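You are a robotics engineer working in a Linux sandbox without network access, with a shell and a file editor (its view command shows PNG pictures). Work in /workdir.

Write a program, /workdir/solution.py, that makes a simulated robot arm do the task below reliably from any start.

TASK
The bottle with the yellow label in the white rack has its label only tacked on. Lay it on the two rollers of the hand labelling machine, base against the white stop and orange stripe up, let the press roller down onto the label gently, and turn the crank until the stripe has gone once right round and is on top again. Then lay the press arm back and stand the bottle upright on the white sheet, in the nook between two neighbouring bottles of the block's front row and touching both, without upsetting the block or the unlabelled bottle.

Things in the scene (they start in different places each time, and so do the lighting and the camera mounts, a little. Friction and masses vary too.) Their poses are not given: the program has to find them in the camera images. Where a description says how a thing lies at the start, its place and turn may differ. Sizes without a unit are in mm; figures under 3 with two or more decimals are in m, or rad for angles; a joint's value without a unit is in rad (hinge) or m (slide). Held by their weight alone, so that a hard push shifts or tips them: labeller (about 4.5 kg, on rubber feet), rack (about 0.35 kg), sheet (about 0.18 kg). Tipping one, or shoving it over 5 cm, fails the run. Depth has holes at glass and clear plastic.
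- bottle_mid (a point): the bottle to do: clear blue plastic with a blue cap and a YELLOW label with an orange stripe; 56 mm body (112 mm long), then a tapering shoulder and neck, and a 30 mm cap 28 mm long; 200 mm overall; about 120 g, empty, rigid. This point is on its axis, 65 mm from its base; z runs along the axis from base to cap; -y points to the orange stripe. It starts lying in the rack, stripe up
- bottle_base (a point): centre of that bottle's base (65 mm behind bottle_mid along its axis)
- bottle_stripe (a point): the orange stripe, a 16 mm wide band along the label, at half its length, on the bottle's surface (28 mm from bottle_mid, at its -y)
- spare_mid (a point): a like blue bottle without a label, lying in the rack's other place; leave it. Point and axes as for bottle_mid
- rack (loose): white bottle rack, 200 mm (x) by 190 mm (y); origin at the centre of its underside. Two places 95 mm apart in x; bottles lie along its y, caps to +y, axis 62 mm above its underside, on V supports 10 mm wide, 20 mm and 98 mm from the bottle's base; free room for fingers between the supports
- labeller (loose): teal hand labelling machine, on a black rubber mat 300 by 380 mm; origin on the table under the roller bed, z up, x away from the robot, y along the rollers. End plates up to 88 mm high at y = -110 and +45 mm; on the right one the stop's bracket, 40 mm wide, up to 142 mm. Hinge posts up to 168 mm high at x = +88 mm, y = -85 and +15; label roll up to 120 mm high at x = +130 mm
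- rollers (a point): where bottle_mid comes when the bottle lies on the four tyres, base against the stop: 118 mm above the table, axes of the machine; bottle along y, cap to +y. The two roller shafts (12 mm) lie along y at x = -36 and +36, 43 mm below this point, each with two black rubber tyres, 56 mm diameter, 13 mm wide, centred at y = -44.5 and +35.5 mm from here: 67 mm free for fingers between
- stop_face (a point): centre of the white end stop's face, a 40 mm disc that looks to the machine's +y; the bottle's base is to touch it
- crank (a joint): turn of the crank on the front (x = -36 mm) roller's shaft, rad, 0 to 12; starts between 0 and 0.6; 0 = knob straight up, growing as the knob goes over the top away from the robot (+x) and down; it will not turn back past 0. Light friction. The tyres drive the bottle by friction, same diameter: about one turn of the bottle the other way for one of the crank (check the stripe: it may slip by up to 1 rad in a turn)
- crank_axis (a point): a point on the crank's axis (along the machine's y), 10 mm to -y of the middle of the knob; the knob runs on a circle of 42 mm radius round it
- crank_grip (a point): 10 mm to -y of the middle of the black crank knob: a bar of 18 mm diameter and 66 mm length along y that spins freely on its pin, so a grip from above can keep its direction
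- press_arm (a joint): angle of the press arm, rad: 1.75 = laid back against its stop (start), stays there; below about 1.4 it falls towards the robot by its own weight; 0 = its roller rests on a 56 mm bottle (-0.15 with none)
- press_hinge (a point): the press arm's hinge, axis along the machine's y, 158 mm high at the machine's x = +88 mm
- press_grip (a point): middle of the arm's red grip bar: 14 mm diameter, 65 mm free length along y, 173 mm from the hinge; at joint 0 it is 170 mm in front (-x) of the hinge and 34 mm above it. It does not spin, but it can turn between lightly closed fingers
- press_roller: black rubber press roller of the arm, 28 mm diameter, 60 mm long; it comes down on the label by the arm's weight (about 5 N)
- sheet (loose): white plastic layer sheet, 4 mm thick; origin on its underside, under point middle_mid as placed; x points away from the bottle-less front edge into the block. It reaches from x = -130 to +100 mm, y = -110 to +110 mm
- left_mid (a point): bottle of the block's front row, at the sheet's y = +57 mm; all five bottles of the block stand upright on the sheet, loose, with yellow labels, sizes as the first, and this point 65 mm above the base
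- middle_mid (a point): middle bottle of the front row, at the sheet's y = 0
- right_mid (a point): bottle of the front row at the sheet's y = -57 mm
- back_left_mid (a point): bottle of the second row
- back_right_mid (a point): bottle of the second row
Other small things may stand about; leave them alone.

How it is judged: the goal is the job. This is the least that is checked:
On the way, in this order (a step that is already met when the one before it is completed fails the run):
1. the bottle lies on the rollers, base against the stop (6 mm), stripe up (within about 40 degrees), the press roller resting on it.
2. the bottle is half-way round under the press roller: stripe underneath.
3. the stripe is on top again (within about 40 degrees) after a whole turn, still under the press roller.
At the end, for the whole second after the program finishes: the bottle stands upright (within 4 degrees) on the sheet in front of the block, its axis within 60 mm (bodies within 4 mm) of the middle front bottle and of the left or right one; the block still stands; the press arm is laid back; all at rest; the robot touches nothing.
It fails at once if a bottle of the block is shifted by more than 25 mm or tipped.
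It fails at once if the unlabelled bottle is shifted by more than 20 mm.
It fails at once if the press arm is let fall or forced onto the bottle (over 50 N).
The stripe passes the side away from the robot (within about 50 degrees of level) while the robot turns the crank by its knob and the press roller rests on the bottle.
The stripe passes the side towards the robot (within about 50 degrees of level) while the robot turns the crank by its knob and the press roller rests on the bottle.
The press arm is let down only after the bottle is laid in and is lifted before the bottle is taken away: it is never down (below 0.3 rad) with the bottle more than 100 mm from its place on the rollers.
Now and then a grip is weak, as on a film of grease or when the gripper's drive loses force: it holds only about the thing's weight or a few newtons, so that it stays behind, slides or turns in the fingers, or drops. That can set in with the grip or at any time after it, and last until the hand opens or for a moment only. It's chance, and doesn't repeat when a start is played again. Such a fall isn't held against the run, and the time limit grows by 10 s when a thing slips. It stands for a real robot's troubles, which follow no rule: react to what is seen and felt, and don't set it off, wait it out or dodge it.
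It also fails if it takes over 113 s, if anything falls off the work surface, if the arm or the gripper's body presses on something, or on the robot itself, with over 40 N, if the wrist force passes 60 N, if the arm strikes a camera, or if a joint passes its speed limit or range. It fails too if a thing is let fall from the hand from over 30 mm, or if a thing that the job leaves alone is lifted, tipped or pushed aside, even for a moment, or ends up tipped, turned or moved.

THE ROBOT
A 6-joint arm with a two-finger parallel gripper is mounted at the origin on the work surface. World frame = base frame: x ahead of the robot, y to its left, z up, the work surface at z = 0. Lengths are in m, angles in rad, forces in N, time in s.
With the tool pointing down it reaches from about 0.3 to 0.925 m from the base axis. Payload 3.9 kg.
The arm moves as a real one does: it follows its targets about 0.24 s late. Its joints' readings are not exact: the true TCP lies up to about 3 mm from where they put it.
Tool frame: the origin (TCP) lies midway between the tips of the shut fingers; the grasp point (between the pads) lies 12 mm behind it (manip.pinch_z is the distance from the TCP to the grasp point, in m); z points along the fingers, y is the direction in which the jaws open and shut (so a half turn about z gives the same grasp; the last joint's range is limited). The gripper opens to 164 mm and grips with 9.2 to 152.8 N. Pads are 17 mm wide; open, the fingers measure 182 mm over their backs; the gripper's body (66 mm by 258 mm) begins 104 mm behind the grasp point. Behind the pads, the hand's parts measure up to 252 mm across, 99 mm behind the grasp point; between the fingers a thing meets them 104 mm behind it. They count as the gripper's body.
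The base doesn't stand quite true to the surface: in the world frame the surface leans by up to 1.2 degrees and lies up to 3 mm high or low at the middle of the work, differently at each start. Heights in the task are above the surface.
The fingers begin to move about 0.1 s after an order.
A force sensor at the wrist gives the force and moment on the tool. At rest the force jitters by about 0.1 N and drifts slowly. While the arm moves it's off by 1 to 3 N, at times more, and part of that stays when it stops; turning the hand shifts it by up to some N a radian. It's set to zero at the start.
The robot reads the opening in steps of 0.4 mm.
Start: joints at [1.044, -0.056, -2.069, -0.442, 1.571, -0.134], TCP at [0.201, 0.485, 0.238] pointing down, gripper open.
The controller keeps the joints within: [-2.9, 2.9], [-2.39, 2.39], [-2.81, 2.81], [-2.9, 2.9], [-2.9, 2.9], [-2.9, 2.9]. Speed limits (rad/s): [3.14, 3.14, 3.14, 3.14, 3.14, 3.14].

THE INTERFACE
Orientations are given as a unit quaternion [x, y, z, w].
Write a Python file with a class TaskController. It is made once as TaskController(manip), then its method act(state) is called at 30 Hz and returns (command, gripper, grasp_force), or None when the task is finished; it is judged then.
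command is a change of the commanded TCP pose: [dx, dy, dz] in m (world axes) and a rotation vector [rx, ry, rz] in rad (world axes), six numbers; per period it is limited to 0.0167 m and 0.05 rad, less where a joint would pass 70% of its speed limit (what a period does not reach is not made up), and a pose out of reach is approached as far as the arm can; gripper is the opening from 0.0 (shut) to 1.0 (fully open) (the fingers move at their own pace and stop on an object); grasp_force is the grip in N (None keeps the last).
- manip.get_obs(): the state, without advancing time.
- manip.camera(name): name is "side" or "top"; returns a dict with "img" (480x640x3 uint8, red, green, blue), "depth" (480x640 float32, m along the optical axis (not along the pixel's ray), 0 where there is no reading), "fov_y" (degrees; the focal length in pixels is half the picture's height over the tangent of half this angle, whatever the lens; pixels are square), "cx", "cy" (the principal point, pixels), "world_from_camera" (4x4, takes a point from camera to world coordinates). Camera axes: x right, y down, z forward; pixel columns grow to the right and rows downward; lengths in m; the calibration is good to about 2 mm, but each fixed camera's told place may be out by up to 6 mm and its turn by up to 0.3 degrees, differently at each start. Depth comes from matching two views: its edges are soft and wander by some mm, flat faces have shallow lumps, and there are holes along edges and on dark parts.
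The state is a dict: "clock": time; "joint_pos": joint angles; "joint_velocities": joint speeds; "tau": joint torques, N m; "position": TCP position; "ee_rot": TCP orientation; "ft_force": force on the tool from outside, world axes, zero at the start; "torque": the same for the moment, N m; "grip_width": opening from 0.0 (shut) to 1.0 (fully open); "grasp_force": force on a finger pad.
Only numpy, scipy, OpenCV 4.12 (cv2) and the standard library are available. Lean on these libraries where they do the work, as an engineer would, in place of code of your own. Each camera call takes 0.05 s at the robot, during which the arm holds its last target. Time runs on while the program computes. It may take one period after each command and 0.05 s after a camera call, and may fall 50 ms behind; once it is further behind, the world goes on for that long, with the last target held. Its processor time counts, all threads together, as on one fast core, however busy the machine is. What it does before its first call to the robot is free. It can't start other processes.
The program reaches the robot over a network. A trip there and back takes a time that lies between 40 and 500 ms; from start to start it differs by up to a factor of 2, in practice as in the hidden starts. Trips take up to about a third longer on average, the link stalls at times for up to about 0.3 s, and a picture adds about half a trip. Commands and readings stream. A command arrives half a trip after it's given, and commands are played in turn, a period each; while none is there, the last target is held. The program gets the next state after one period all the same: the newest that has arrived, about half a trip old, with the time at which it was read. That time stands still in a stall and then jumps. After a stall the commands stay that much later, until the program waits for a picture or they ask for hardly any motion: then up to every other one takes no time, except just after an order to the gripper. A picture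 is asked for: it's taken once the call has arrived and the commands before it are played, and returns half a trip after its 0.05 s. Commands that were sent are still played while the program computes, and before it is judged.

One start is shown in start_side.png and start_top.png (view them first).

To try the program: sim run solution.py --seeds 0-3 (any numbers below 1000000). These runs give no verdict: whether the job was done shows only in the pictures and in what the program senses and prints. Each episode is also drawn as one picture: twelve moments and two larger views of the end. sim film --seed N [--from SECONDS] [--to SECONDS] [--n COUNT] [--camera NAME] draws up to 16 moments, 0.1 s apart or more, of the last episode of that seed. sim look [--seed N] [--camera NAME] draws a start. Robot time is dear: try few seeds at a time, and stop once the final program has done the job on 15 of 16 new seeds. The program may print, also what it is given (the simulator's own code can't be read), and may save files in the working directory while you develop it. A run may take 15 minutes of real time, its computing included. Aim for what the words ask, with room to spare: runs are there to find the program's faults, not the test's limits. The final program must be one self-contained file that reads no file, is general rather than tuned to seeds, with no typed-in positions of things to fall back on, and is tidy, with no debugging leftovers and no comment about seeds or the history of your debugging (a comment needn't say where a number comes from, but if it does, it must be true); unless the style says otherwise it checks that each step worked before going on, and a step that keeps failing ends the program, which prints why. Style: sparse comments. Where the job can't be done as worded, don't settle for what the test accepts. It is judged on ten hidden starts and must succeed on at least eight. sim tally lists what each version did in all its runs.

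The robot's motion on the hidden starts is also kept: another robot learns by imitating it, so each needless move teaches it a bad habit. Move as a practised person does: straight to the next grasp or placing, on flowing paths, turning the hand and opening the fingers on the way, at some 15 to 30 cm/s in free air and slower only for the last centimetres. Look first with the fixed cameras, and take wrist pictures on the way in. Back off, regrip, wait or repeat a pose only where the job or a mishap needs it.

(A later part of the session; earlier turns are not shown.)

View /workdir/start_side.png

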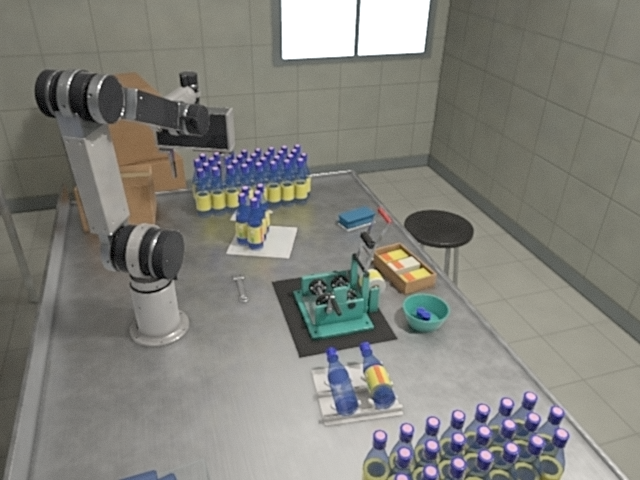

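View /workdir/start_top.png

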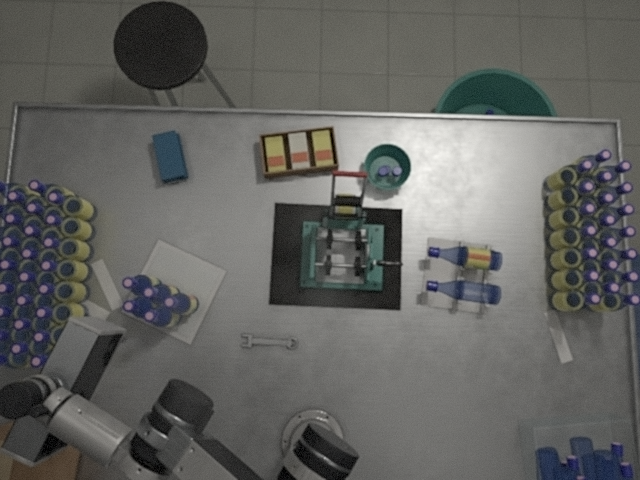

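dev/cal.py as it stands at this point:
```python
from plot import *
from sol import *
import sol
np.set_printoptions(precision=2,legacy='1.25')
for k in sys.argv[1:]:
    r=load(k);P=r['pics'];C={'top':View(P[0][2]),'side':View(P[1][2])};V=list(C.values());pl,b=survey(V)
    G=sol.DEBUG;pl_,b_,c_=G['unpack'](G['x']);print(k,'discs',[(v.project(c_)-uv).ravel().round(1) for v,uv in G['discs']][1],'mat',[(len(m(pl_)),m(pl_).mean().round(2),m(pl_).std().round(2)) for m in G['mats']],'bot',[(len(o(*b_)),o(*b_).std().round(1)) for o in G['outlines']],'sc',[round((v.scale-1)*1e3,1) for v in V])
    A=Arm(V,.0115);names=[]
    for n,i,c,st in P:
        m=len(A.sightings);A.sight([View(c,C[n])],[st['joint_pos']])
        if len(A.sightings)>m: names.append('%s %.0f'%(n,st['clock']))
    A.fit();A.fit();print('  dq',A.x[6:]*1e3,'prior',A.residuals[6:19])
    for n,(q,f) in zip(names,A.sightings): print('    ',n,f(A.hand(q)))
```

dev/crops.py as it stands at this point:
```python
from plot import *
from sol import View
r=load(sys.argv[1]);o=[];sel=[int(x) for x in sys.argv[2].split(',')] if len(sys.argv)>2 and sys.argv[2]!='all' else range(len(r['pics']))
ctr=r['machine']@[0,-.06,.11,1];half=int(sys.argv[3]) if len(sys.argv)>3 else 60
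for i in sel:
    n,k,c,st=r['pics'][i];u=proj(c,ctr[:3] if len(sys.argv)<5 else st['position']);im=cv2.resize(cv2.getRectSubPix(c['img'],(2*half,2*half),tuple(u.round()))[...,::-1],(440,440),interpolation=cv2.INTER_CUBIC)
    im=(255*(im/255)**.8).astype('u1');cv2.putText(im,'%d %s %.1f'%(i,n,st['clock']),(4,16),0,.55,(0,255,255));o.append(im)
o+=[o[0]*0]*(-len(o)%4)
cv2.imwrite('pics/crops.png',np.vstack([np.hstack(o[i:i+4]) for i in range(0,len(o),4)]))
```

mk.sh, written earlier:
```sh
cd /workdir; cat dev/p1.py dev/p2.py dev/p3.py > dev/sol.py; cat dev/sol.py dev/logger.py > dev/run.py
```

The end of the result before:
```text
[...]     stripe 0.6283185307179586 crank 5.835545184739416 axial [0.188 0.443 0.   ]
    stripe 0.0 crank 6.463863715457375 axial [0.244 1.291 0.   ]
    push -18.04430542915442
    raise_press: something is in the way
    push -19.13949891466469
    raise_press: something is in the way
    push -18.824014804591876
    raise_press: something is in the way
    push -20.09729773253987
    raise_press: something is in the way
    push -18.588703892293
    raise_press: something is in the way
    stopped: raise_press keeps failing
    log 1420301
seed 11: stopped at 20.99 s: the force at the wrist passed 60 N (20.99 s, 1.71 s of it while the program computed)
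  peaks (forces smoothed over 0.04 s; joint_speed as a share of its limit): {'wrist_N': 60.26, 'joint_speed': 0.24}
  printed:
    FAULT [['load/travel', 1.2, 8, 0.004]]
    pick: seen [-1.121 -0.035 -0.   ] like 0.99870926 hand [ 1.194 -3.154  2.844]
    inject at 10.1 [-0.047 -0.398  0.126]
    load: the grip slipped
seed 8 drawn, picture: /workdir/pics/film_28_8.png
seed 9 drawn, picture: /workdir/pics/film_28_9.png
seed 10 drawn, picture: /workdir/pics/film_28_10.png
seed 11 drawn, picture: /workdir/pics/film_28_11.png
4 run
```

```bash
cd /workdir; python3 dev/plot.py 1420301 0 50; OPENBLAS_NUM_THREADS=1 python3 dev/cal.py 1420301 1428718 1411773; sim film --seed 11 --from 10 --to 21 --n 16; python3 dev/crops.py 1420301 0,1,2,3,4,5,6,7 90 hand
```

View /workdir/pics/plot.png

View /workdir/pics/film_28_11.png

View /workdir/pics/crops.png

```text
1420301 discs [-0.  -0.1 -0.1 -0.  -0.1 -0.1] mat [(75, -0.15, 0.51), (58, 0.47, 1.31)] bot [(19, 0.4), (16, 0.9)] sc [2.2, -3.0]
  dq [-0.74 -2.23 -9.1  -0.04  0.57 -0.34] prior [ 0.5  -0.12  0.7   1.61  0.42  0.76 -1.17 -0.6   0.26  2.07  0.47 -0.93  0.55]
     side 1 [-0.49 -0.15 -1.17  0.  ]
     top 8 [-1.3  -0.13 -0.55  1.96 -0.6 ]
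     top 15 [-0.23  0.27  0.88 -1.04  0.96]
     top 17 [ 0.44  0.21  0.89 -1.39  0.48]
     side 27 [-1.74  0.89 -0.42  1.26 -1.06]
     side 43 [-0.07 -0.58  0.39  0.4  -1.2 ]
     side 50 [-0.23 -0.8   0.26  0.57 -0.66]
     side 58 [-0.03 -1.89  1.11  0.17 -0.99]
     side 65 [-0.83 -1.1   1.05  0.28 -1.36]
1428718 discs [-0.   0.2  0.  -0.1  0.1 -0. ] mat [(75, 0.1, 0.37), (56, -0.26, 1.17)] bot [(18, 1.1), (16, 1.2)] sc [2.2, 0.6]
  dq [-3.64 -1.61 -1.27  0.91  0.59  0.64] prior [ 0.32 -0.6   0.74  1.1  -1.8  -0.02 -0.09 -1.35 -0.85  1.36 -1.94 -0.47 -0.47]
     side 1 [-0.27 -0.14  0.52  0.  ]
     top 8 [-1.35 -0.24  1.14  2.26 -1.51]
     top 14 [ 0.38 -1.08  1.19  1.   -0.63]
     side 23 [-0.5   0.4   0.1   0.24 -0.98]
     side 40 [ 0.08 -2.07  0.55  1.32 -0.29]
     top 44 [-2.91 -0.15  4.29  0.41]
     top 49 [-0.46 -0.81  3.02  0.  ]
     top 54 [-0.19  0.49  0.42  0.  ]
1411773 discs [ 0.1  0.1  0.1  0.4 -0.1  0.1] mat [(77, 0.08, 0.92), (64, -0.43, 1.69)] bot [(18, 1.3), (18, 1.1)] sc [-1.7, -1.9]
  dq [-0.65 -0.38 -1.65 -0.44 -0.   -0.57] prior [ 0.47  1.03  2.13  0.41 -1.02  0.06 -2.12 -1.68  0.32  0.24  0.28  0.13  0.85]
     side 1 [ 0.46 -1.21  0.59  0.  ]
     top 8 [ 1.75 -2.45  3.43 -2.81]
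     top 13 [ 0.27 -0.08  0.18 -1.38]
     top 16 [ 0.49 -0.15  0.29 -1.25]
     side 25 [-0.28 -1.07  0.6   0.67  0.06]
     side 40 [-0.54  4.96 -0.02 -0.95 -0.37]
     top 44 [ 2.38 -2.56  0.19  0.63 -0.21]
     top 49 [ 0.75 -0.74  0.  ]
     top 55 [0.55 0.29 0.  ]
picture: /workdir/pics/part_3_11.png
```

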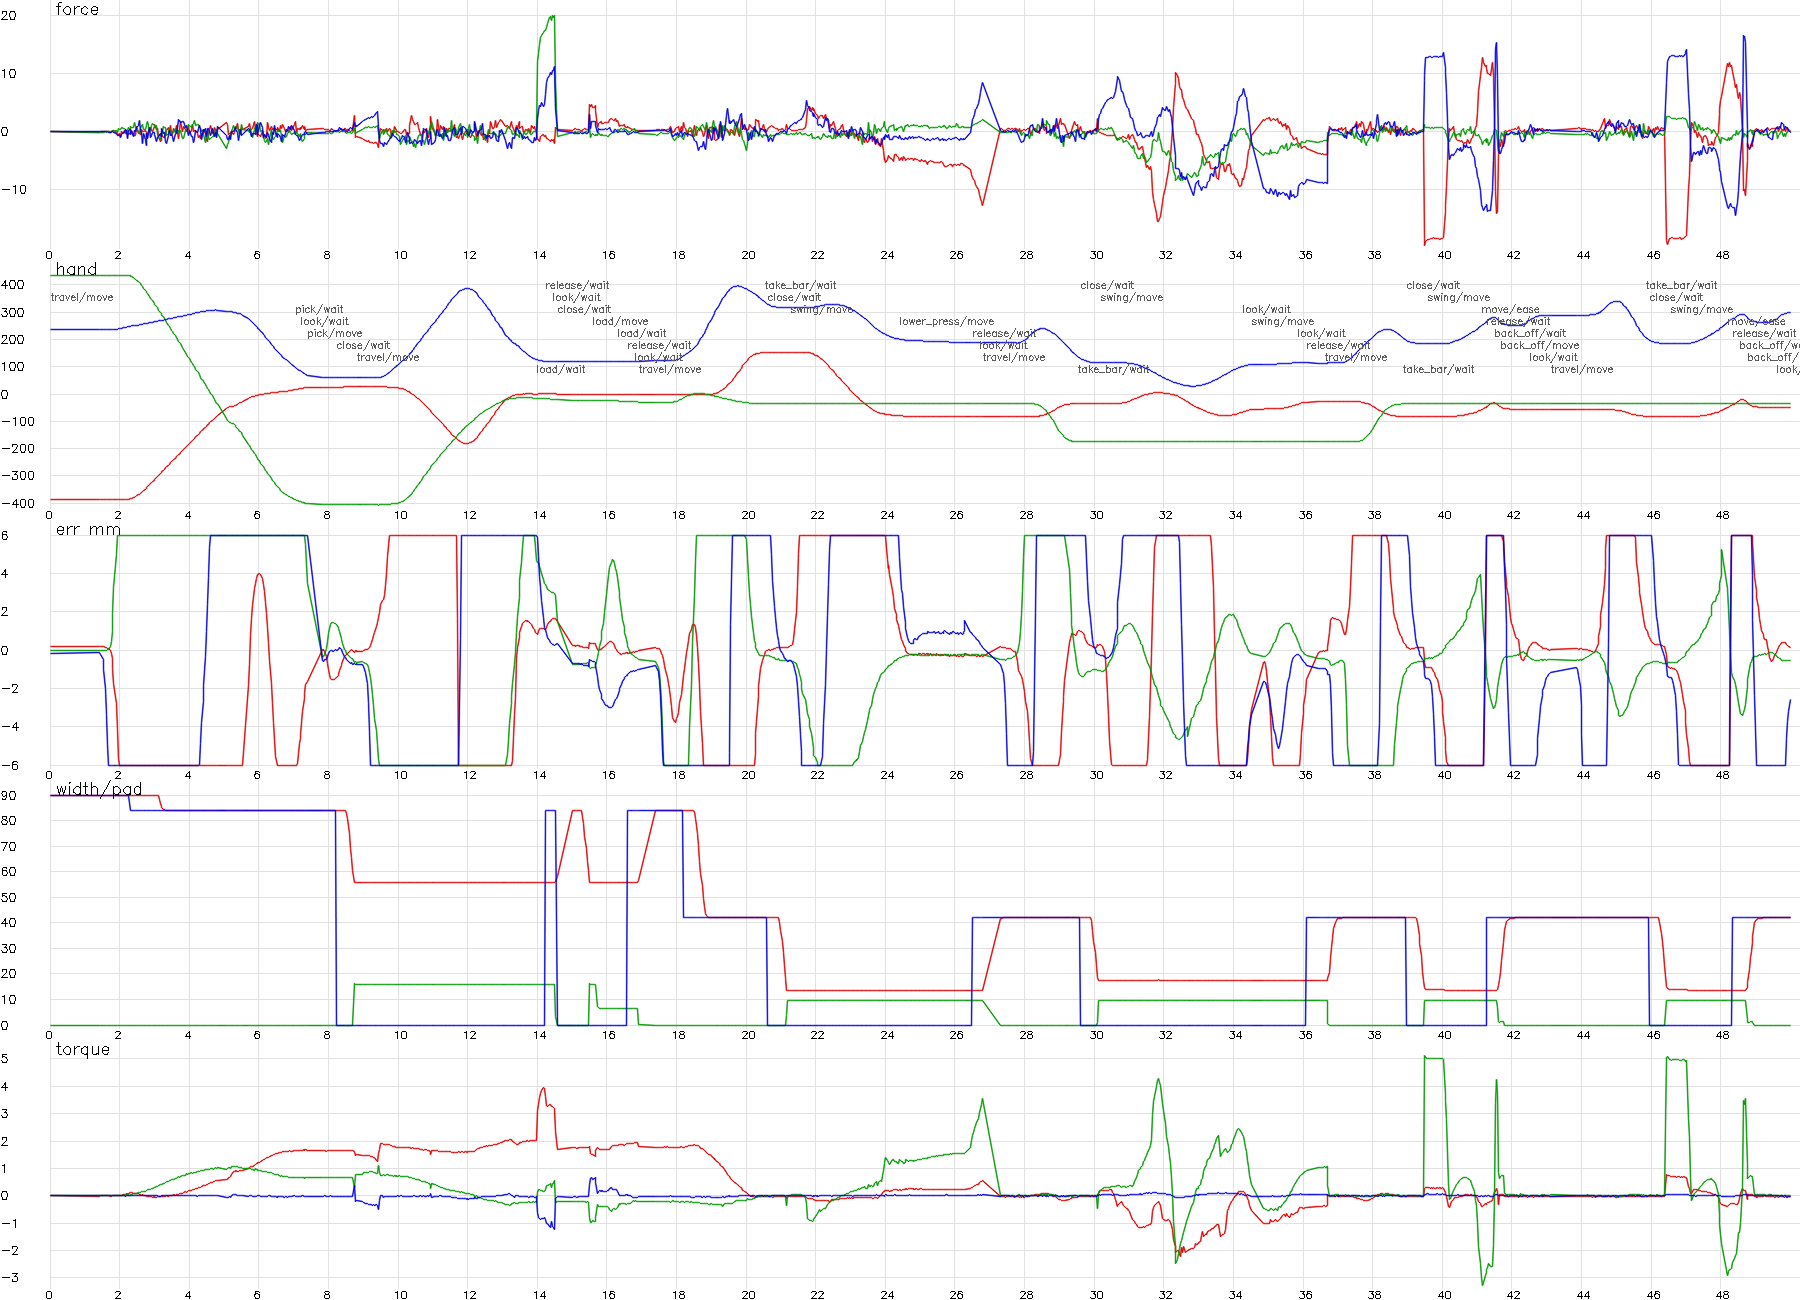

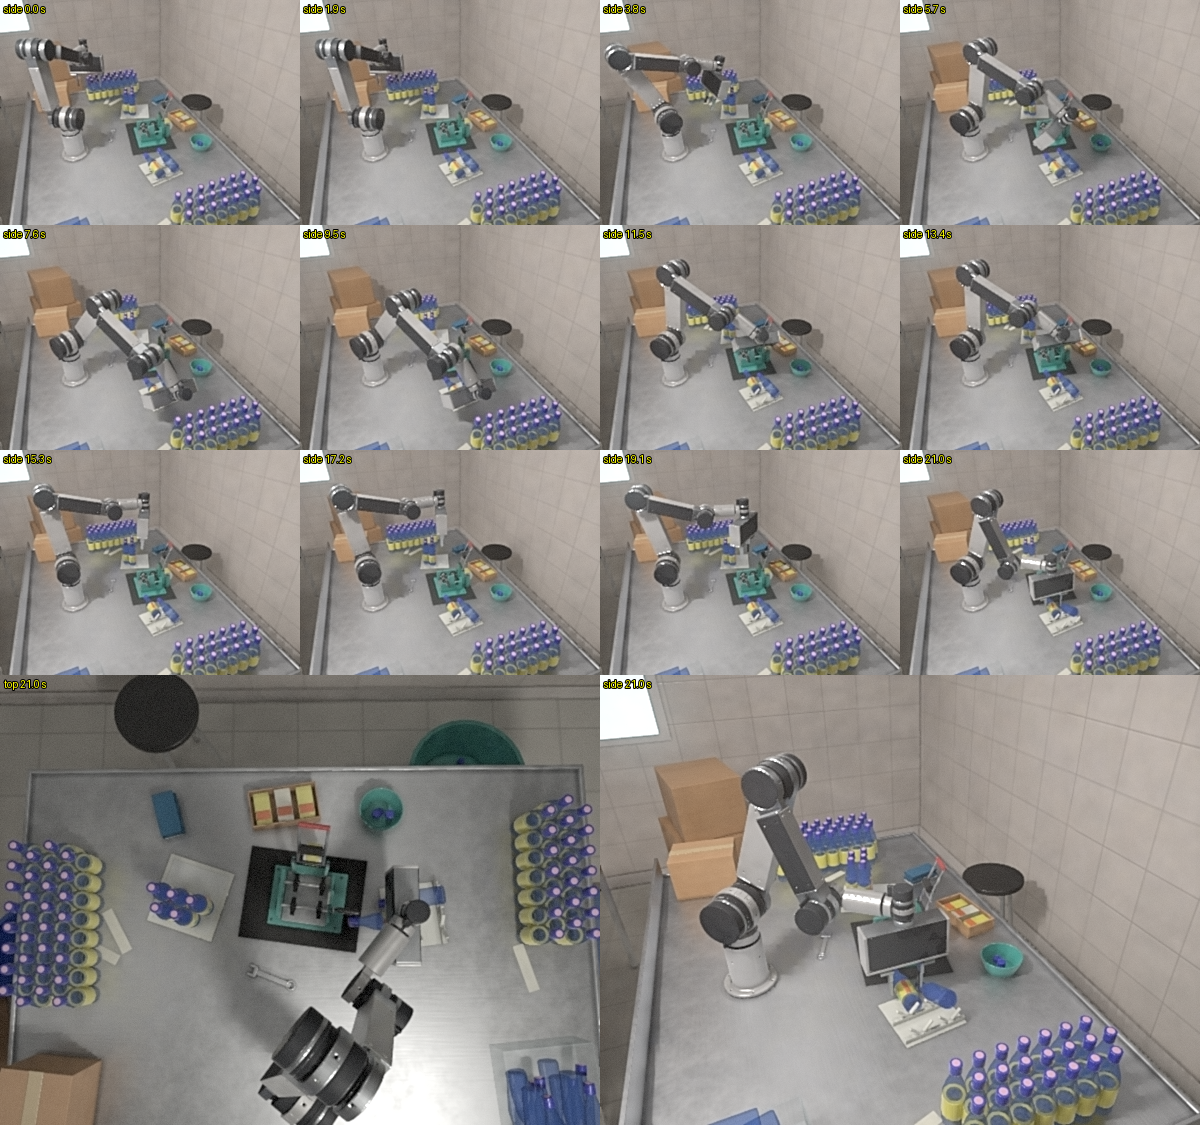

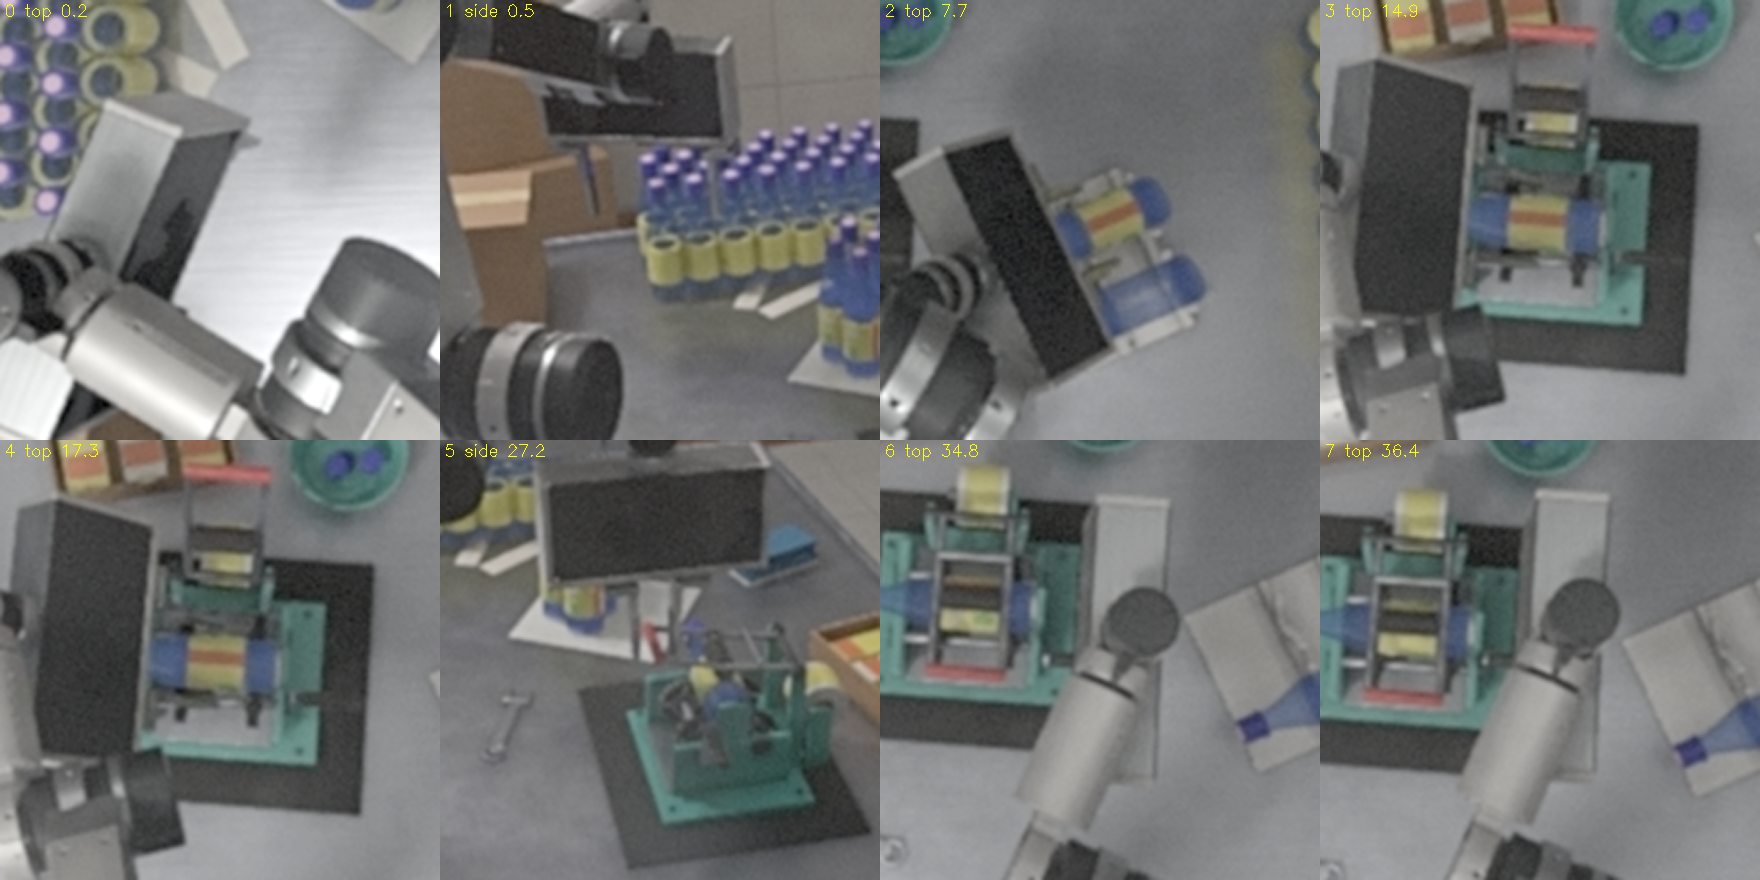

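```bash
cd /workdir; wc -l dev/p*.py; cat dev/p1.py
```

```bash
cd /workdir; cat dev/p2.py; cat dev/logger.py dev/faults.py dev/mk.sh
```

```bash
cd /workdir; head -c 29000 dev/p3.py
```

```bash
cd /workdir; tail -c +29001 dev/p3.py; sim tally
```

```text
  520 dev/p1.py
  104 dev/p2.py
  597 dev/p3.py
   21 dev/plot.py
 1242 total
"""Press a bottle's label on in the hand labelling machine and add the bottle to the block.

Plans are made in the table frame (z = 0 on the surface, x and y close to the world's), for
the grasp point. The cameras are tied to that frame by the scene, the arm by sightings of its hand.
"""
from collections import namedtuple
from functools import cached_property
from itertools import product

import cv2
import numpy as np
from scipy.interpolate import BSpline
from scipy.ndimage import gaussian_filter1d, maximum_filter
from scipy.optimize import least_squares
from scipy.sparse.csgraph import connected_components
from scipy.spatial.distance import cdist
from scipy.spatial.transform import Rotation

cv2.setNumThreads(1)

DEBUG={}
RATE = 30
X, Y, Z = np.eye(3)

# Bottle; lengths along its axis count from bottle_mid.
RADIUS, CAP_RADIUS = 0.028, 0.015
BASE, TOP, LABEL = -0.065, 0.135, 0.031
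RACK_HEIGHT, SHEET, PITCH = 0.062, 0.004, 0.057
CAP_HEIGHT = SHEET + TOP - BASE

# Machine, in its own frame.
MAT_CENTRE, MAT_HALF, MAT_TOP = np.array([0, -0.025, 0]), np.array([0.15, 0.19, 0]), 0.002
ROLLERS = np.array([0, -0.035, 0.118])
HINGE, PRESS_RADIUS, PRESS_RISE, PRESS_BACK = np.array([0.088, -0.035, 0.158]), 0.1734, 0.1974, 1.75
CRANK, CRANK_RADIUS = np.array([-0.036, -0.174, 0.075]), 0.042

# Arm, fitted to its own readings, and the black panel on either side of the hand.
SHOULDER, UPPER, FORE, LINK, TOOL, OFFSET = 0.2736, 0.423, 0.3556, 0.2226, 0.3052, 0.0704
JOINT_LOW, JOINT_HIGH = np.array([[-2.8, -2.2, -2.75, -2.75, 0.3, -2.85], [2.8, 2.2, -0.25, 1.7, 2.85, 2.85]])
STROKE = 0.164
PANEL_CENTRE, PANEL_HALF = np.array([0.0324, 0, -0.1805]), np.array([0, 0.120, 0.059])


class Failure(Exception):
    pass


def unit(v):
    return v / np.linalg.norm(v, axis=-1, keepdims=True)


def dot(a, b):
    return (a * b).sum(-1)


def turn(vector):
    return cv2.Rodrigues(np.asarray(vector, float))[0]


def frame(position=(0, 0, 0), rotation=np.eye(3)):
    pose = np.eye(4)
    pose[:3, :3], pose[:3, 3] = rotation, position
    return pose


def apply(pose, points):
    return np.asarray(points) @ pose[:3, :3].T + pose[:3, 3]


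def shifted(pose, offset):
    return frame(pose[:3, 3] + offset, pose[:3, :3])


def heading(yaw, pitch=0.0):
    return np.array([np.cos(yaw) * np.cos(pitch), np.sin(yaw) * np.cos(pitch), np.sin(pitch)])


def wrap(angle):
    return (angle + np.pi) % (2 * np.pi) - np.pi


inv, norm = np.linalg.inv, np.linalg.norm


# ---------------------------------------------------------------- kinematics

FLANGE = np.array([[0, -1, 0], [0, 0, -1], [1, 0, 0.0]])


def forward(q):
    """The TCP's pose in the world."""
    pitches = np.array([q[1], q[1] - q[2], q[1] - q[2] + q[3]])
    lengths = np.array([UPPER, FORE, LINK])
    wrist = [lengths @ np.sin(pitches), OFFSET, SHOULDER + lengths @ np.cos(pitches)]
    swing = turn(Z * q[0])
    rotation = swing @ turn(Y * pitches[2]) @ turn(Z * q[4]) @ turn(-Y * q[5]) @ FLANGE
    return frame(swing @ wrist + TOOL * rotation[:, 2], rotation)


def posture(tcp):
    """Joint angles, elbow up, for one TCP pose or several; also the wrist and the axes of joints 4 and 5."""
    x, y, z, position = np.moveaxis(tcp[..., :3, :], -1, 0)
    wrist = position - TOOL * z
    q1 = np.arctan2(wrist[..., 1], wrist[..., 0]) - np.arcsin(np.minimum(1, OFFSET / norm(wrist[..., :2], axis=-1)))
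    ahead = np.stack([np.cos(q1), np.sin(q1), 0 * q1], -1)
    left = np.cross(Z, ahead)
    link = unit(np.cross(z, left))
    pitch = np.arctan2(dot(link, ahead), link[..., 2])
    out, up = dot(wrist - LINK * link, ahead), (wrist - LINK * link)[..., 2] - SHOULDER
    bend = np.arccos(np.clip((out**2 + up**2 - UPPER**2 - FORE**2) / (2 * UPPER * FORE), -1, 1))
    q2 = np.arctan2(out, up) - np.arctan2(FORE * np.sin(bend), UPPER + FORE * np.cos(bend))
    q = [q1, q2, -bend, wrap(pitch - q2 - bend), np.arccos(-dot(z, left)), np.arctan2(-dot(link, y), dot(link, x))]
    return np.stack(q, -1), wrist, left, link


def inverse(tcp):
    return posture(tcp)[0]


# -------------------------------------------------------------------- vision

class View:
    """One picture, with its camera's pose in the table frame."""

    def __init__(self, shot, like=None):
        self.image, self.depth = shot["img"], shot["depth"]
        self.told = np.array(shot["world_from_camera"])
        self.focal = len(self.depth) / 2 / np.tan(np.radians(shot["fov_y"]) / 2)
        self.centre = np.array([shot["cx"], shot["cy"]])
        if like:
            self.pose, self.scale, self.white = like.pose, like.scale, like.white
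        else:
            self.pose, self.scale = self.told, 1.0
            self.level()

    def level(self):
        """Refer the pose, and the white balance, to the bare table."""
        v, u = np.mgrid[4:self.depth.shape[0]:8, 4:self.depth.shape[1]:8].reshape(2, -1)
        points, grey = self.lift(u, v), self.image[v, u].mean(1)
        near = (abs(points - [0.4, 0, 0]) < [0.45, 0.7, 0.035]).all(1) & (grey > 55)
        design, flat = np.c_[points[:, :2], np.ones(len(u))], near
        for tolerance in (0.012, 0.008, 0.007, 0.007):
            slope = np.linalg.lstsq(design[flat], points[flat, 2], rcond=None)[0]
            flat = near & (abs(design @ slope - points[:, 2]) < tolerance)
        self.table = apply(inv(self.pose), points[flat])
        self.pose = inv(frame(Z * slope[2], turn([slope[1], -slope[0], 0]))) @ self.pose
        colours = self.image[v, u][flat & (grey < 230)]
        self.white = np.median(colours / colours.mean(1, keepdims=True), 0).astype("f4")

    @property
    def eye(self):
        return self.pose[:3, 3]

    def project(self, points):
        local = (points - self.eye) @ self.pose[:3, :3]
        return local[..., :2] / local[..., 2:] * self.focal + self.centre

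    def ray(self, uv):
        return np.concatenate([(uv - self.centre) / self.focal, np.ones_like(uv[..., :1])], -1) @ self.pose[:3, :3].T

    def lift(self, u, v):
        """The points that pixels show; the camera's own place where there is no depth."""
        return self.eye + self.ray(np.stack([u, v], -1) * 1.0) * self.depth[v, u, None] * self.scale

    def at(self, channel, points):
        return sample(channel, self.project(points))

    def hidden(self, points, margin):
        """Whether something nearer to the camera covers each point."""
        depth = sample(self.depth, self.project(points), cv2.INTER_NEAREST) * self.scale
        return (depth > 0) & (depth < (points - self.eye) @ self.pose[:3, 2] - margin)

    @cached_property
    def rgb(self):
        return cv2.split(self.image.astype("f4") / self.white)

    @cached_property
    def grey(self):
        return sum(self.rgb) / 3

    @cached_property
    def dark(self):
        return -255 * (self.grey / 255) ** 2

    @cached_property
    def warm(self):
        return ((self.rgb[0] ** 2 + self.rgb[1] ** 2) / 2 - self.rgb[2] ** 2) / 255

    @cached_property
    def pink(self):
        return (self.rgb[0] ** 2 - self.rgb[1] ** 2) / 255

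    @cached_property
    def blue(self):
        return -self.yellow - np.maximum(0, -self.redness - 0.25)

    @cached_property
    def yellow(self):
        return self.share((self.rgb[0] + self.rgb[1]) / 2 - self.rgb[2])

    @cached_property
    def redness(self):
        return self.share(self.rgb[0] - self.rgb[1])

    def share(self, tint):
        return cv2.GaussianBlur(tint / (self.grey + 12), (3, 3), 0.6)


def sample(channel, uv, method=cv2.INTER_LINEAR):
    grid = uv.astype("f4").reshape(-1, uv.shape[-2] if uv.ndim > 1 else 1, 2)
    return cv2.remap(channel, grid, None, method, borderMode=cv2.BORDER_REPLICATE).reshape(uv.shape[:-1])


def level_grid(low, high, height, step):
    x, y = np.meshgrid(np.arange(low[0], high[0], step), np.arange(low[1], high[1], step), indexing="ij")
    return np.dstack([x, y, np.full_like(x, height)])


class Edges:
    """Where a channel rises most towards `inward`, within `reach` pixels of predicted points."""

    def __init__(self, view, channel, points, tangent, inward, reach, contrast):
        start = view.project(points)
        normal = unit(view.project(points + 0.002 * tangent) - start) @ [[0, 1], [-1, 0]]
        normal *= np.sign(((view.project(points + 0.002 * inward) - start) * normal).sum(1))[:, None]
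        steps = np.arange(-reach - 1, reach + 1.01, 0.125)
        profile = sample(channel, start[:, None] + steps[:, None] * normal[:, None], cv2.INTER_CUBIC)
        rise = profile[:, 16:] - profile[:, :-16]
        self.view, self.normal, self.offset = view, normal, steps[8:-8][rise.argmax(1)]
        self.uv = start + self.offset[:, None] * normal
        self.good = (rise.max(1) > contrast) & (abs(self.offset) < reach) & ~view.hidden(points, 0.05)

    def miss(self, points):
        return ((self.view.project(points) - self.uv) * self.normal).sum(1)


def robust_fit(residuals, start, loss="soft_l1"):
    """Residuals are in units of their own scatter."""
    return least_squares(residuals, start, loss=loss, f_scale=1.5, x_scale=0.001, ftol=1e-3, max_nfev=12).x


def rectangle(centre, half, a, b, count):
    """Points on a rectangle's four sides, with their tangents and inward directions."""
    along = np.linspace(-0.88, 0.88, count)[:, None]
    sides = [(s * u, v) for u, v in ((a, b), (b, a)) for s in (1, -1)]
    points = np.vstack([centre + (out + along * run) * half for out, run in sides])
    outward, tangent = np.repeat(np.array(sides), count, 0).transpose(1, 0, 2)
    return points, tangent, -outward


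def find_machine(top):
    """Rough x, y and yaw of the machine, by its black mat."""
    step = 0.004
    grid = level_grid((0, -0.6), (0.95, 0.6), 0, step)
    shade, best = np.log(top.at(top.grey, grid) + 10), (-np.inf, None)
    cells = level_grid((-0.28, -0.28), (0.281, 0.281), 0, step)
    for yaw in np.radians(np.arange(-36, 37, 2)):
        beyond = (abs(cells @ turn(Z * yaw) - MAT_CENTRE) - MAT_HALF)[..., :2].max(2)
        outer, inner = (beyond > 0) & (beyond < 0.016), (beyond <= 0) & (beyond > -0.016)
        score = cv2.filter2D(shade, -1, (outer / outer.sum() - inner / inner.sum()).astype("f4"))
        if score.max() > best[0]:
            best = score.max(), np.r_[grid.reshape(-1, 3)[score.argmax(), :2], yaw]
    if best[0] < 0.3:
        raise Failure("the labelling machine is not in sight")
    return best[1]


def on_table(place):
    return frame([place[0], place[1], 0], turn(Z * place[2]))


def mat_edges(view, place, reach):
    points, tangent, inward = rectangle(MAT_CENTRE, MAT_HALF, X, Y, 20)
    pose = on_table(place)
    points[:, 2] = MAT_TOP * (((apply(inv(pose), view.eye) - points) * inward).sum(1) > 0)
    edges = Edges(view, view.dark, apply(pose, points), tangent @ pose[:3, :3].T, inward @ pose[:3, :3].T, reach, 6)
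    glare = np.clip((sample(view.grey, edges.uv - 3 * edges.normal) - 110) / 140, 0, 1)  # bleeds into the mat
    return lambda place: ((edges.miss(apply(on_table(place), points)) + 0.45 * glare) / (0.35 + 0.35 * glare))[edges.good]


def bottle_edges(view, mid, axis, reach):
    """The misfit of a bottle's outline and label rims, as a function of its pose.

    Opposite edges are taken in pairs, so that blur cancels."""
    side = unit(np.cross(axis, view.eye - mid))
    angle = np.linspace(-0.8, 0.8, 9)[:, None]
    face = np.cross(side, axis)
    ring, tangent = face * np.cos(angle) + side * np.sin(angle), side * np.cos(angle) - face * np.sin(angle)

    def look(channel, along, across, tangent, inward):
        along = np.array(along)[:, None]
        edges = Edges(view, channel, mid + along * axis + across, tangent, inward, reach, 3)
        return edges.good, lambda mid, axis: edges.miss(mid + along * axis + across)

    pairs = [[look(view.warm, [s * LABEL] * 9, RADIUS * ring, tangent, -s * axis) for s in (1, -1)]]
    for along, radius in (([-0.058, -0.052, -0.046, -0.04, 0.04, 0.045], RADIUS), (np.linspace(0.112, 0.13, 6), CAP_RADIUS)):
        pairs.append([look(-view.warm, along, s * radius * side, axis, -s * side) for s in (1, -1)])
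    return lambda *pose: np.concatenate([(a(*pose) - b(*pose))[good & also] for (good, a), (also, b) in pairs]) / 0.7


Bottle = namedtuple("Bottle", "mid axis")


def likeness(view, mids, axes):
    """How much the picture looks like the bottle in each of the poses: 1 at best, 0 if it is hidden."""
    side = unit(np.cross(axes, view.eye - mids))[:, None]

    def evidence(channel, full, spots):
        along, across = np.array(spots).T[:, :, None] / 1000
        points = mids[..., None, :] + along * axes[:, None] + across * side
        return ((np.clip(view.at(channel, points) / full, 0, 1) * 2 - 1) * ~view.hidden(points, 0.055)).mean(1)

    label = evidence(view.yellow, 0.2, [(s, t) for s in (-20, 0, 20) for t in (-16, 0, 16)])
    body = evidence(view.blue, 0.15, [(s, t) for s in (-50, 45, 65) for t in (-12, 0, 12)])
    neck = evidence(view.blue, 0.15, [(85, 0), (100, 0), (115, -6), (115, 6), (127, 0)])
    around = evidence(view.blue, 0.15, [(-92, -12), (-92, 12), (162, 0), (115, -32), (115, 32)])
    return 0.3 * (label + body + neck) - 0.1 * around


def find_loose_bottle(top, standing):
    """Rough pose of the labelled bottle wherever it lies or leans, away from the standing ones; or None."""
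    _, blobs, stats, _ = cv2.connectedComponentsWithStats((top.yellow > 0.2).astype("u1"))
    axes = np.array([heading(yaw) for yaw in np.radians(np.arange(0, 360, 4))])
    best = 0.5, None
    for blob in np.flatnonzero((stats[:, 4] > 120) & (stats[:, 4] < 1500)):
        v, u = np.nonzero((blobs == blob) & (top.depth > 0))
        if len(u) < 40:
            continue
        surface = np.median(top.lift(u, v), 0)
        mid = surface - 0.8 * RADIUS * unit(unit(top.eye - surface) + Z)
        if norm(mid[:2]) > 0.92 or cdist([mid[:2]], standing).min(initial=1) < 0.04:
            continue
        score = likeness(top, mid, axes)
        if score.max() > best[0]:
            best = score.max(), Bottle(mid, axes[score.argmax()])
    if best[1] is None:
        return None
    mid, axis = best[1]
    cap = top.lift(*np.nonzero((top.blue > 0.35) & (top.depth > 0))[::-1]) - 0.7 * CAP_RADIUS * Z - mid
    cap = cap[(abs(norm(cap, axis=1) - 0.115) < 0.03) & (abs(cap @ np.cross(Z, axis)) < 0.03) & (cap @ axis > 0.04)]
    if len(cap) < 15:
        return Bottle(mid, axis)
    cap = np.r_[np.median(cap[:, :2], 0), np.percentile(cap[:, 2], 70)]
    return Bottle(mid + cap - 0.121 * unit(cap), unit(cap))


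def find_held_bottle(views, hand):
    """Rough pose of a bottle that may have turned or slid between the pads; or None."""
    angle, slide = np.mgrid[0:2 * np.pi:0.08, -0.06:0.131:0.006].reshape(2, -1, 1)
    axes = np.cos(angle) * hand[:3, 2] + np.sin(angle) * hand[:3, 0]
    mids = hand[:3, 3] - slide * axes
    score = sum(likeness(view, mids, axes) for view in views)
    return Bottle(mids[score.argmax()], axes[score.argmax()]) if score.max() > 0.5 else None


def find_caps(view, low, high, height=CAP_HEIGHT):
    """Centres of the pink discs of upright bottles, taken to be at the given height."""
    step = 0.0015
    grid = level_grid(low, high, height, step)
    radius = np.hypot(*np.mgrid[-13:14, -13:14]) * step
    disc, ring = radius < 0.008, (radius > 0.013) & (radius < 0.019)

    def mean(channel, mask):
        return cv2.filter2D(view.at(channel, grid), -1, (mask / mask.sum()).astype("f4"))

    score = mean(view.pink, disc) - mean(view.pink, ring)
    coloured = (mean(view.redness, disc) > 0.04) & (mean(view.blue, disc) > 0.01)
    return grid[(score == maximum_filter(score, 19)) & (score > 4.5) & coloured]


def centre_cap(view, channel, cap):
    """The centroid of the bright spot near `cap`, at the same height."""
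    patch = level_grid((-0.015, -0.015), (0.0151, 0.0151), 0, 0.001)
    radius = norm(patch, axis=2)
    for _ in range(5):
        value = sample(channel, view.project(cap + patch), cv2.INTER_CUBIC)
        high, low = value[radius < 0.005].mean(), np.median(value[(radius > 0.012) & (radius < 0.015)])
        weight = np.clip((value - low) / max(high - low, 1e-3) - 0.4, 0, 0.4) * (radius < 0.013) + 1e-9
        cap = cap + np.average(patch, (0, 1), weight)
    return cap


def cap_groups(top):
    """The caps of all upright bottles, in groups that stand together."""
    caps = find_caps(top, (0.1, -0.85), (0.95, 0.85))
    count, group = connected_components(cdist(caps, caps) < 1.5 * PITCH)
    return [caps[group == i] for i in range(count)]


def find_block(top, groups):
    """The caps of the front row, in order, and the level direction out of the block's front."""
    for caps in sorted(groups, key=len, reverse=True):
        gaps = cdist(caps, caps)
        ends = list(np.unravel_index(gaps.argmax(), gaps.shape))
        off_middle = norm(caps - caps[ends].mean(0), axis=1)
        if len(caps) in (4, 5) and abs(gaps.max() - 2 * PITCH) < 0.008 and off_middle.min() < 0.006:
            front = unit(np.cross(caps[ends[0]] - caps[ends[1]], Z))
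            front *= np.sign(front @ (caps[ends[0]] - caps.mean(0)))
            row = sorted(caps[[*ends, off_middle.argmin()]], key=lambda cap: np.cross(Z, front) @ cap)
            return np.array([centre_cap(top, top.pink, cap) for cap in row]), front
    return None, None


def survey(views):
    """Adjust both cameras to the table and to what both see; returns the machine and the bottle."""
    top, side = views
    groups = cap_groups(top)
    place, bottle, (row, _) = find_machine(top), find_loose_bottle(top, np.vstack(groups)[:, :2]), find_block(top, groups)
    if bottle is None:
        raise Failure("the labelled bottle is not in sight")
    row = np.zeros((0, 3)) if row is None else row
    mid = bottle.mid + (top.eye - bottle.mid) * (RACK_HEIGHT - bottle.mid[2]) / (top.eye - bottle.mid)[2]
    start = np.r_[np.zeros(14), place, mid[:2], np.arctan2(bottle.axis[1], bottle.axis[0]), row[:, :2].ravel()]
    spread = np.r_[np.tile([0.004] * 3 + [0.003] * 4, 2), np.full(len(start) - 14, 0.1)]
    levelled, tables = [v.pose for v in views], [v.table[::len(v.table) // 80] for v in views]
    tables = [flatten(v.table, t) for v, t in zip(views, tables)]

    def unpack(x):
        for view, pose, change in zip(views, levelled, x[:14].reshape(2, 7)):
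            view.pose, view.scale = frame(pose[:3, 3] + change[:3], turn(change[3:6]) @ pose[:3, :3]), 1 + change[6]
        caps = np.c_[x[20:].reshape(-1, 2), row[:, 2]]
        return x[14:17], Bottle(np.r_[x[17:19], RACK_HEIGHT], heading(x[19])), caps

    x = start
    for reach, matched in ((7, [top]), (3, views), (2, views)):
        place, bottle, caps = unpack(x)
        mats = [mat_edges(v, place, reach) for v in views]
        outlines = [bottle_edges(v, *bottle, min(reach, 4)) for v in matched]
        discs = [(v, v.project(np.reshape([centre_cap(v, channel, cap) for cap in caps], (-1, 3))))
                 for v, channel in zip(matched, (top.pink, side.rgb[0] ** 2))]

        def residuals(x):
            place, bottle, caps = unpack(x)
            return np.concatenate([(x - start) / spread] + [m(place) for m in mats] + [o(*bottle) for o in outlines]
                                  + [(v.project(caps) - uv).ravel() / 0.2 for v, uv in discs]
                                  + [apply(v.pose, t * v.scale)[:, 2] / 0.002 for v, t in zip(views, tables)])

        x = robust_fit(residuals, x)
    if DEBUG is not None: DEBUG.update(locals())
    place, bottle, _ = unpack(x)
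    return place, bottle


def flatten(cloud, points):
    """The points, dropped onto the cloud's plane."""
    centre = cloud.mean(0)
    normal = np.linalg.svd(cloud - centre, full_matrices=False)[2][2]
    return points - np.outer((points - centre) @ normal, normal)


def sight_panel(view, hand):
    """The misfit of the hand's black panel as a function of the hand's pose; None if it does not show."""
    eye = apply(inv(hand), view.eye)
    centre = PANEL_CENTRE * [np.sign(eye[0]), 1, 1]
    if abs(unit(eye - centre)[0]) < 0.55:
        return None
    local, tangent, inward = rectangle(centre, PANEL_HALF, Y, Z, 24)
    points, rotation = apply(hand, local), hand[:3, :3].T
    shade = np.log(view.grey + 10)
    shifts = np.mgrid[-6:6.1:0.5, -6:6.1:0.5].reshape(2, -1).T[:, None]
    inside, outside = (sample(shade, view.project(points + s * inward @ rotation) + shifts) for s in (0.004, -0.004))
    best = np.clip(outside - inside, -0.5, 0.5).mean(1).argmax()
    points = points + (view.ray(view.project(points) + shifts[best]) - view.ray(view.project(points))) \
        * ((points - view.eye) @ view.pose[:3, 2])[:, None]
    edges = Edges(view, -view.grey, points, tangent @ rotation, inward @ rotation, 1.5, 12)
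    edges.good &= (outside - inside)[best] > 0.25
    found = []
    for side in np.arange(len(local)).reshape(4, -1):
        side = side[edges.good[side]]
        if len(side) >= 7:
            side = side[abs(edges.offset[side] - np.median(edges.offset[side])) < 0.5]
        if len(side) >= 7:
            found.append((local[side].mean(0), edges.uv[side].mean(0), unit(edges.normal[side].mean(0))))
    if len(found) < 2:
        return None
    marks, uv, normal = map(np.array, zip(*found))
    face = centre + PANEL_HALF * 0.8 * np.mgrid[:1, -1:1:21j, -1:1:9j].reshape(3, -1).T
    seen = view.lift(*np.clip(view.project(apply(hand, face)).round().astype(int), 0, [639, 479]).T)
    seen = seen[abs(apply(inv(hand), seen)[:, 0] - centre[0]) < 0.014]

    def misfit(hand):
        miss = dot(view.project(apply(hand, marks)) - uv, normal)
        off = np.mean(apply(inv(hand), seen)[:, 0]) - centre[0] if len(seen) > 100 else 0
        return np.r_[(miss - 0.6 * miss.mean()) / 0.2, off / 0.0015]  # blur moves all sides alike

    return misfit


class Arm:
    """The arm's place on the table and its joints' offsets, fitted to sightings of the hand."""

    def __init__(self, views, pinch):
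        self.views, self.pinch, self.sightings = views, frame(-Z * pinch), []
        self.x = np.zeros(12)
        self.fit()

    def hand(self, q):
        return self.base @ forward(q + self.x[6:]) @ self.pinch

    def joints(self, hand):
        return inverse(inv(self.base) @ hand @ inv(self.pinch)) - self.x[6:]

    def sight(self, views, joints):
        seen = [(q, sight_panel(view, self.hand(q))) for view, q in zip(views, joints)]
        seen = [(q, misfit) for q, misfit in seen if misfit]
        if seen:
            self.sightings += seen
            self.fit()

    def fit(self):
        def residuals(x):
            self.x, self.base = x, frame(x[:3], turn(x[3:6]))
            out = [x[6:] / 0.0018, [apply(self.base, [0.5, 0, 0])[2] / 0.003]]
            for view in self.views:
                pose = self.base @ view.told
                out += [(pose - view.pose)[:3, 3] / 0.004, cv2.Rodrigues(pose[:3, :3] @ view.pose[:3, :3].T)[0][:, 0] / 0.0025]
            out += [misfit(self.hand(q)) for q, misfit in self.sightings]
            return np.concatenate(out)

        self.residuals = residuals(robust_fit(residuals, robust_fit(residuals, self.x), "cauchy"))
```

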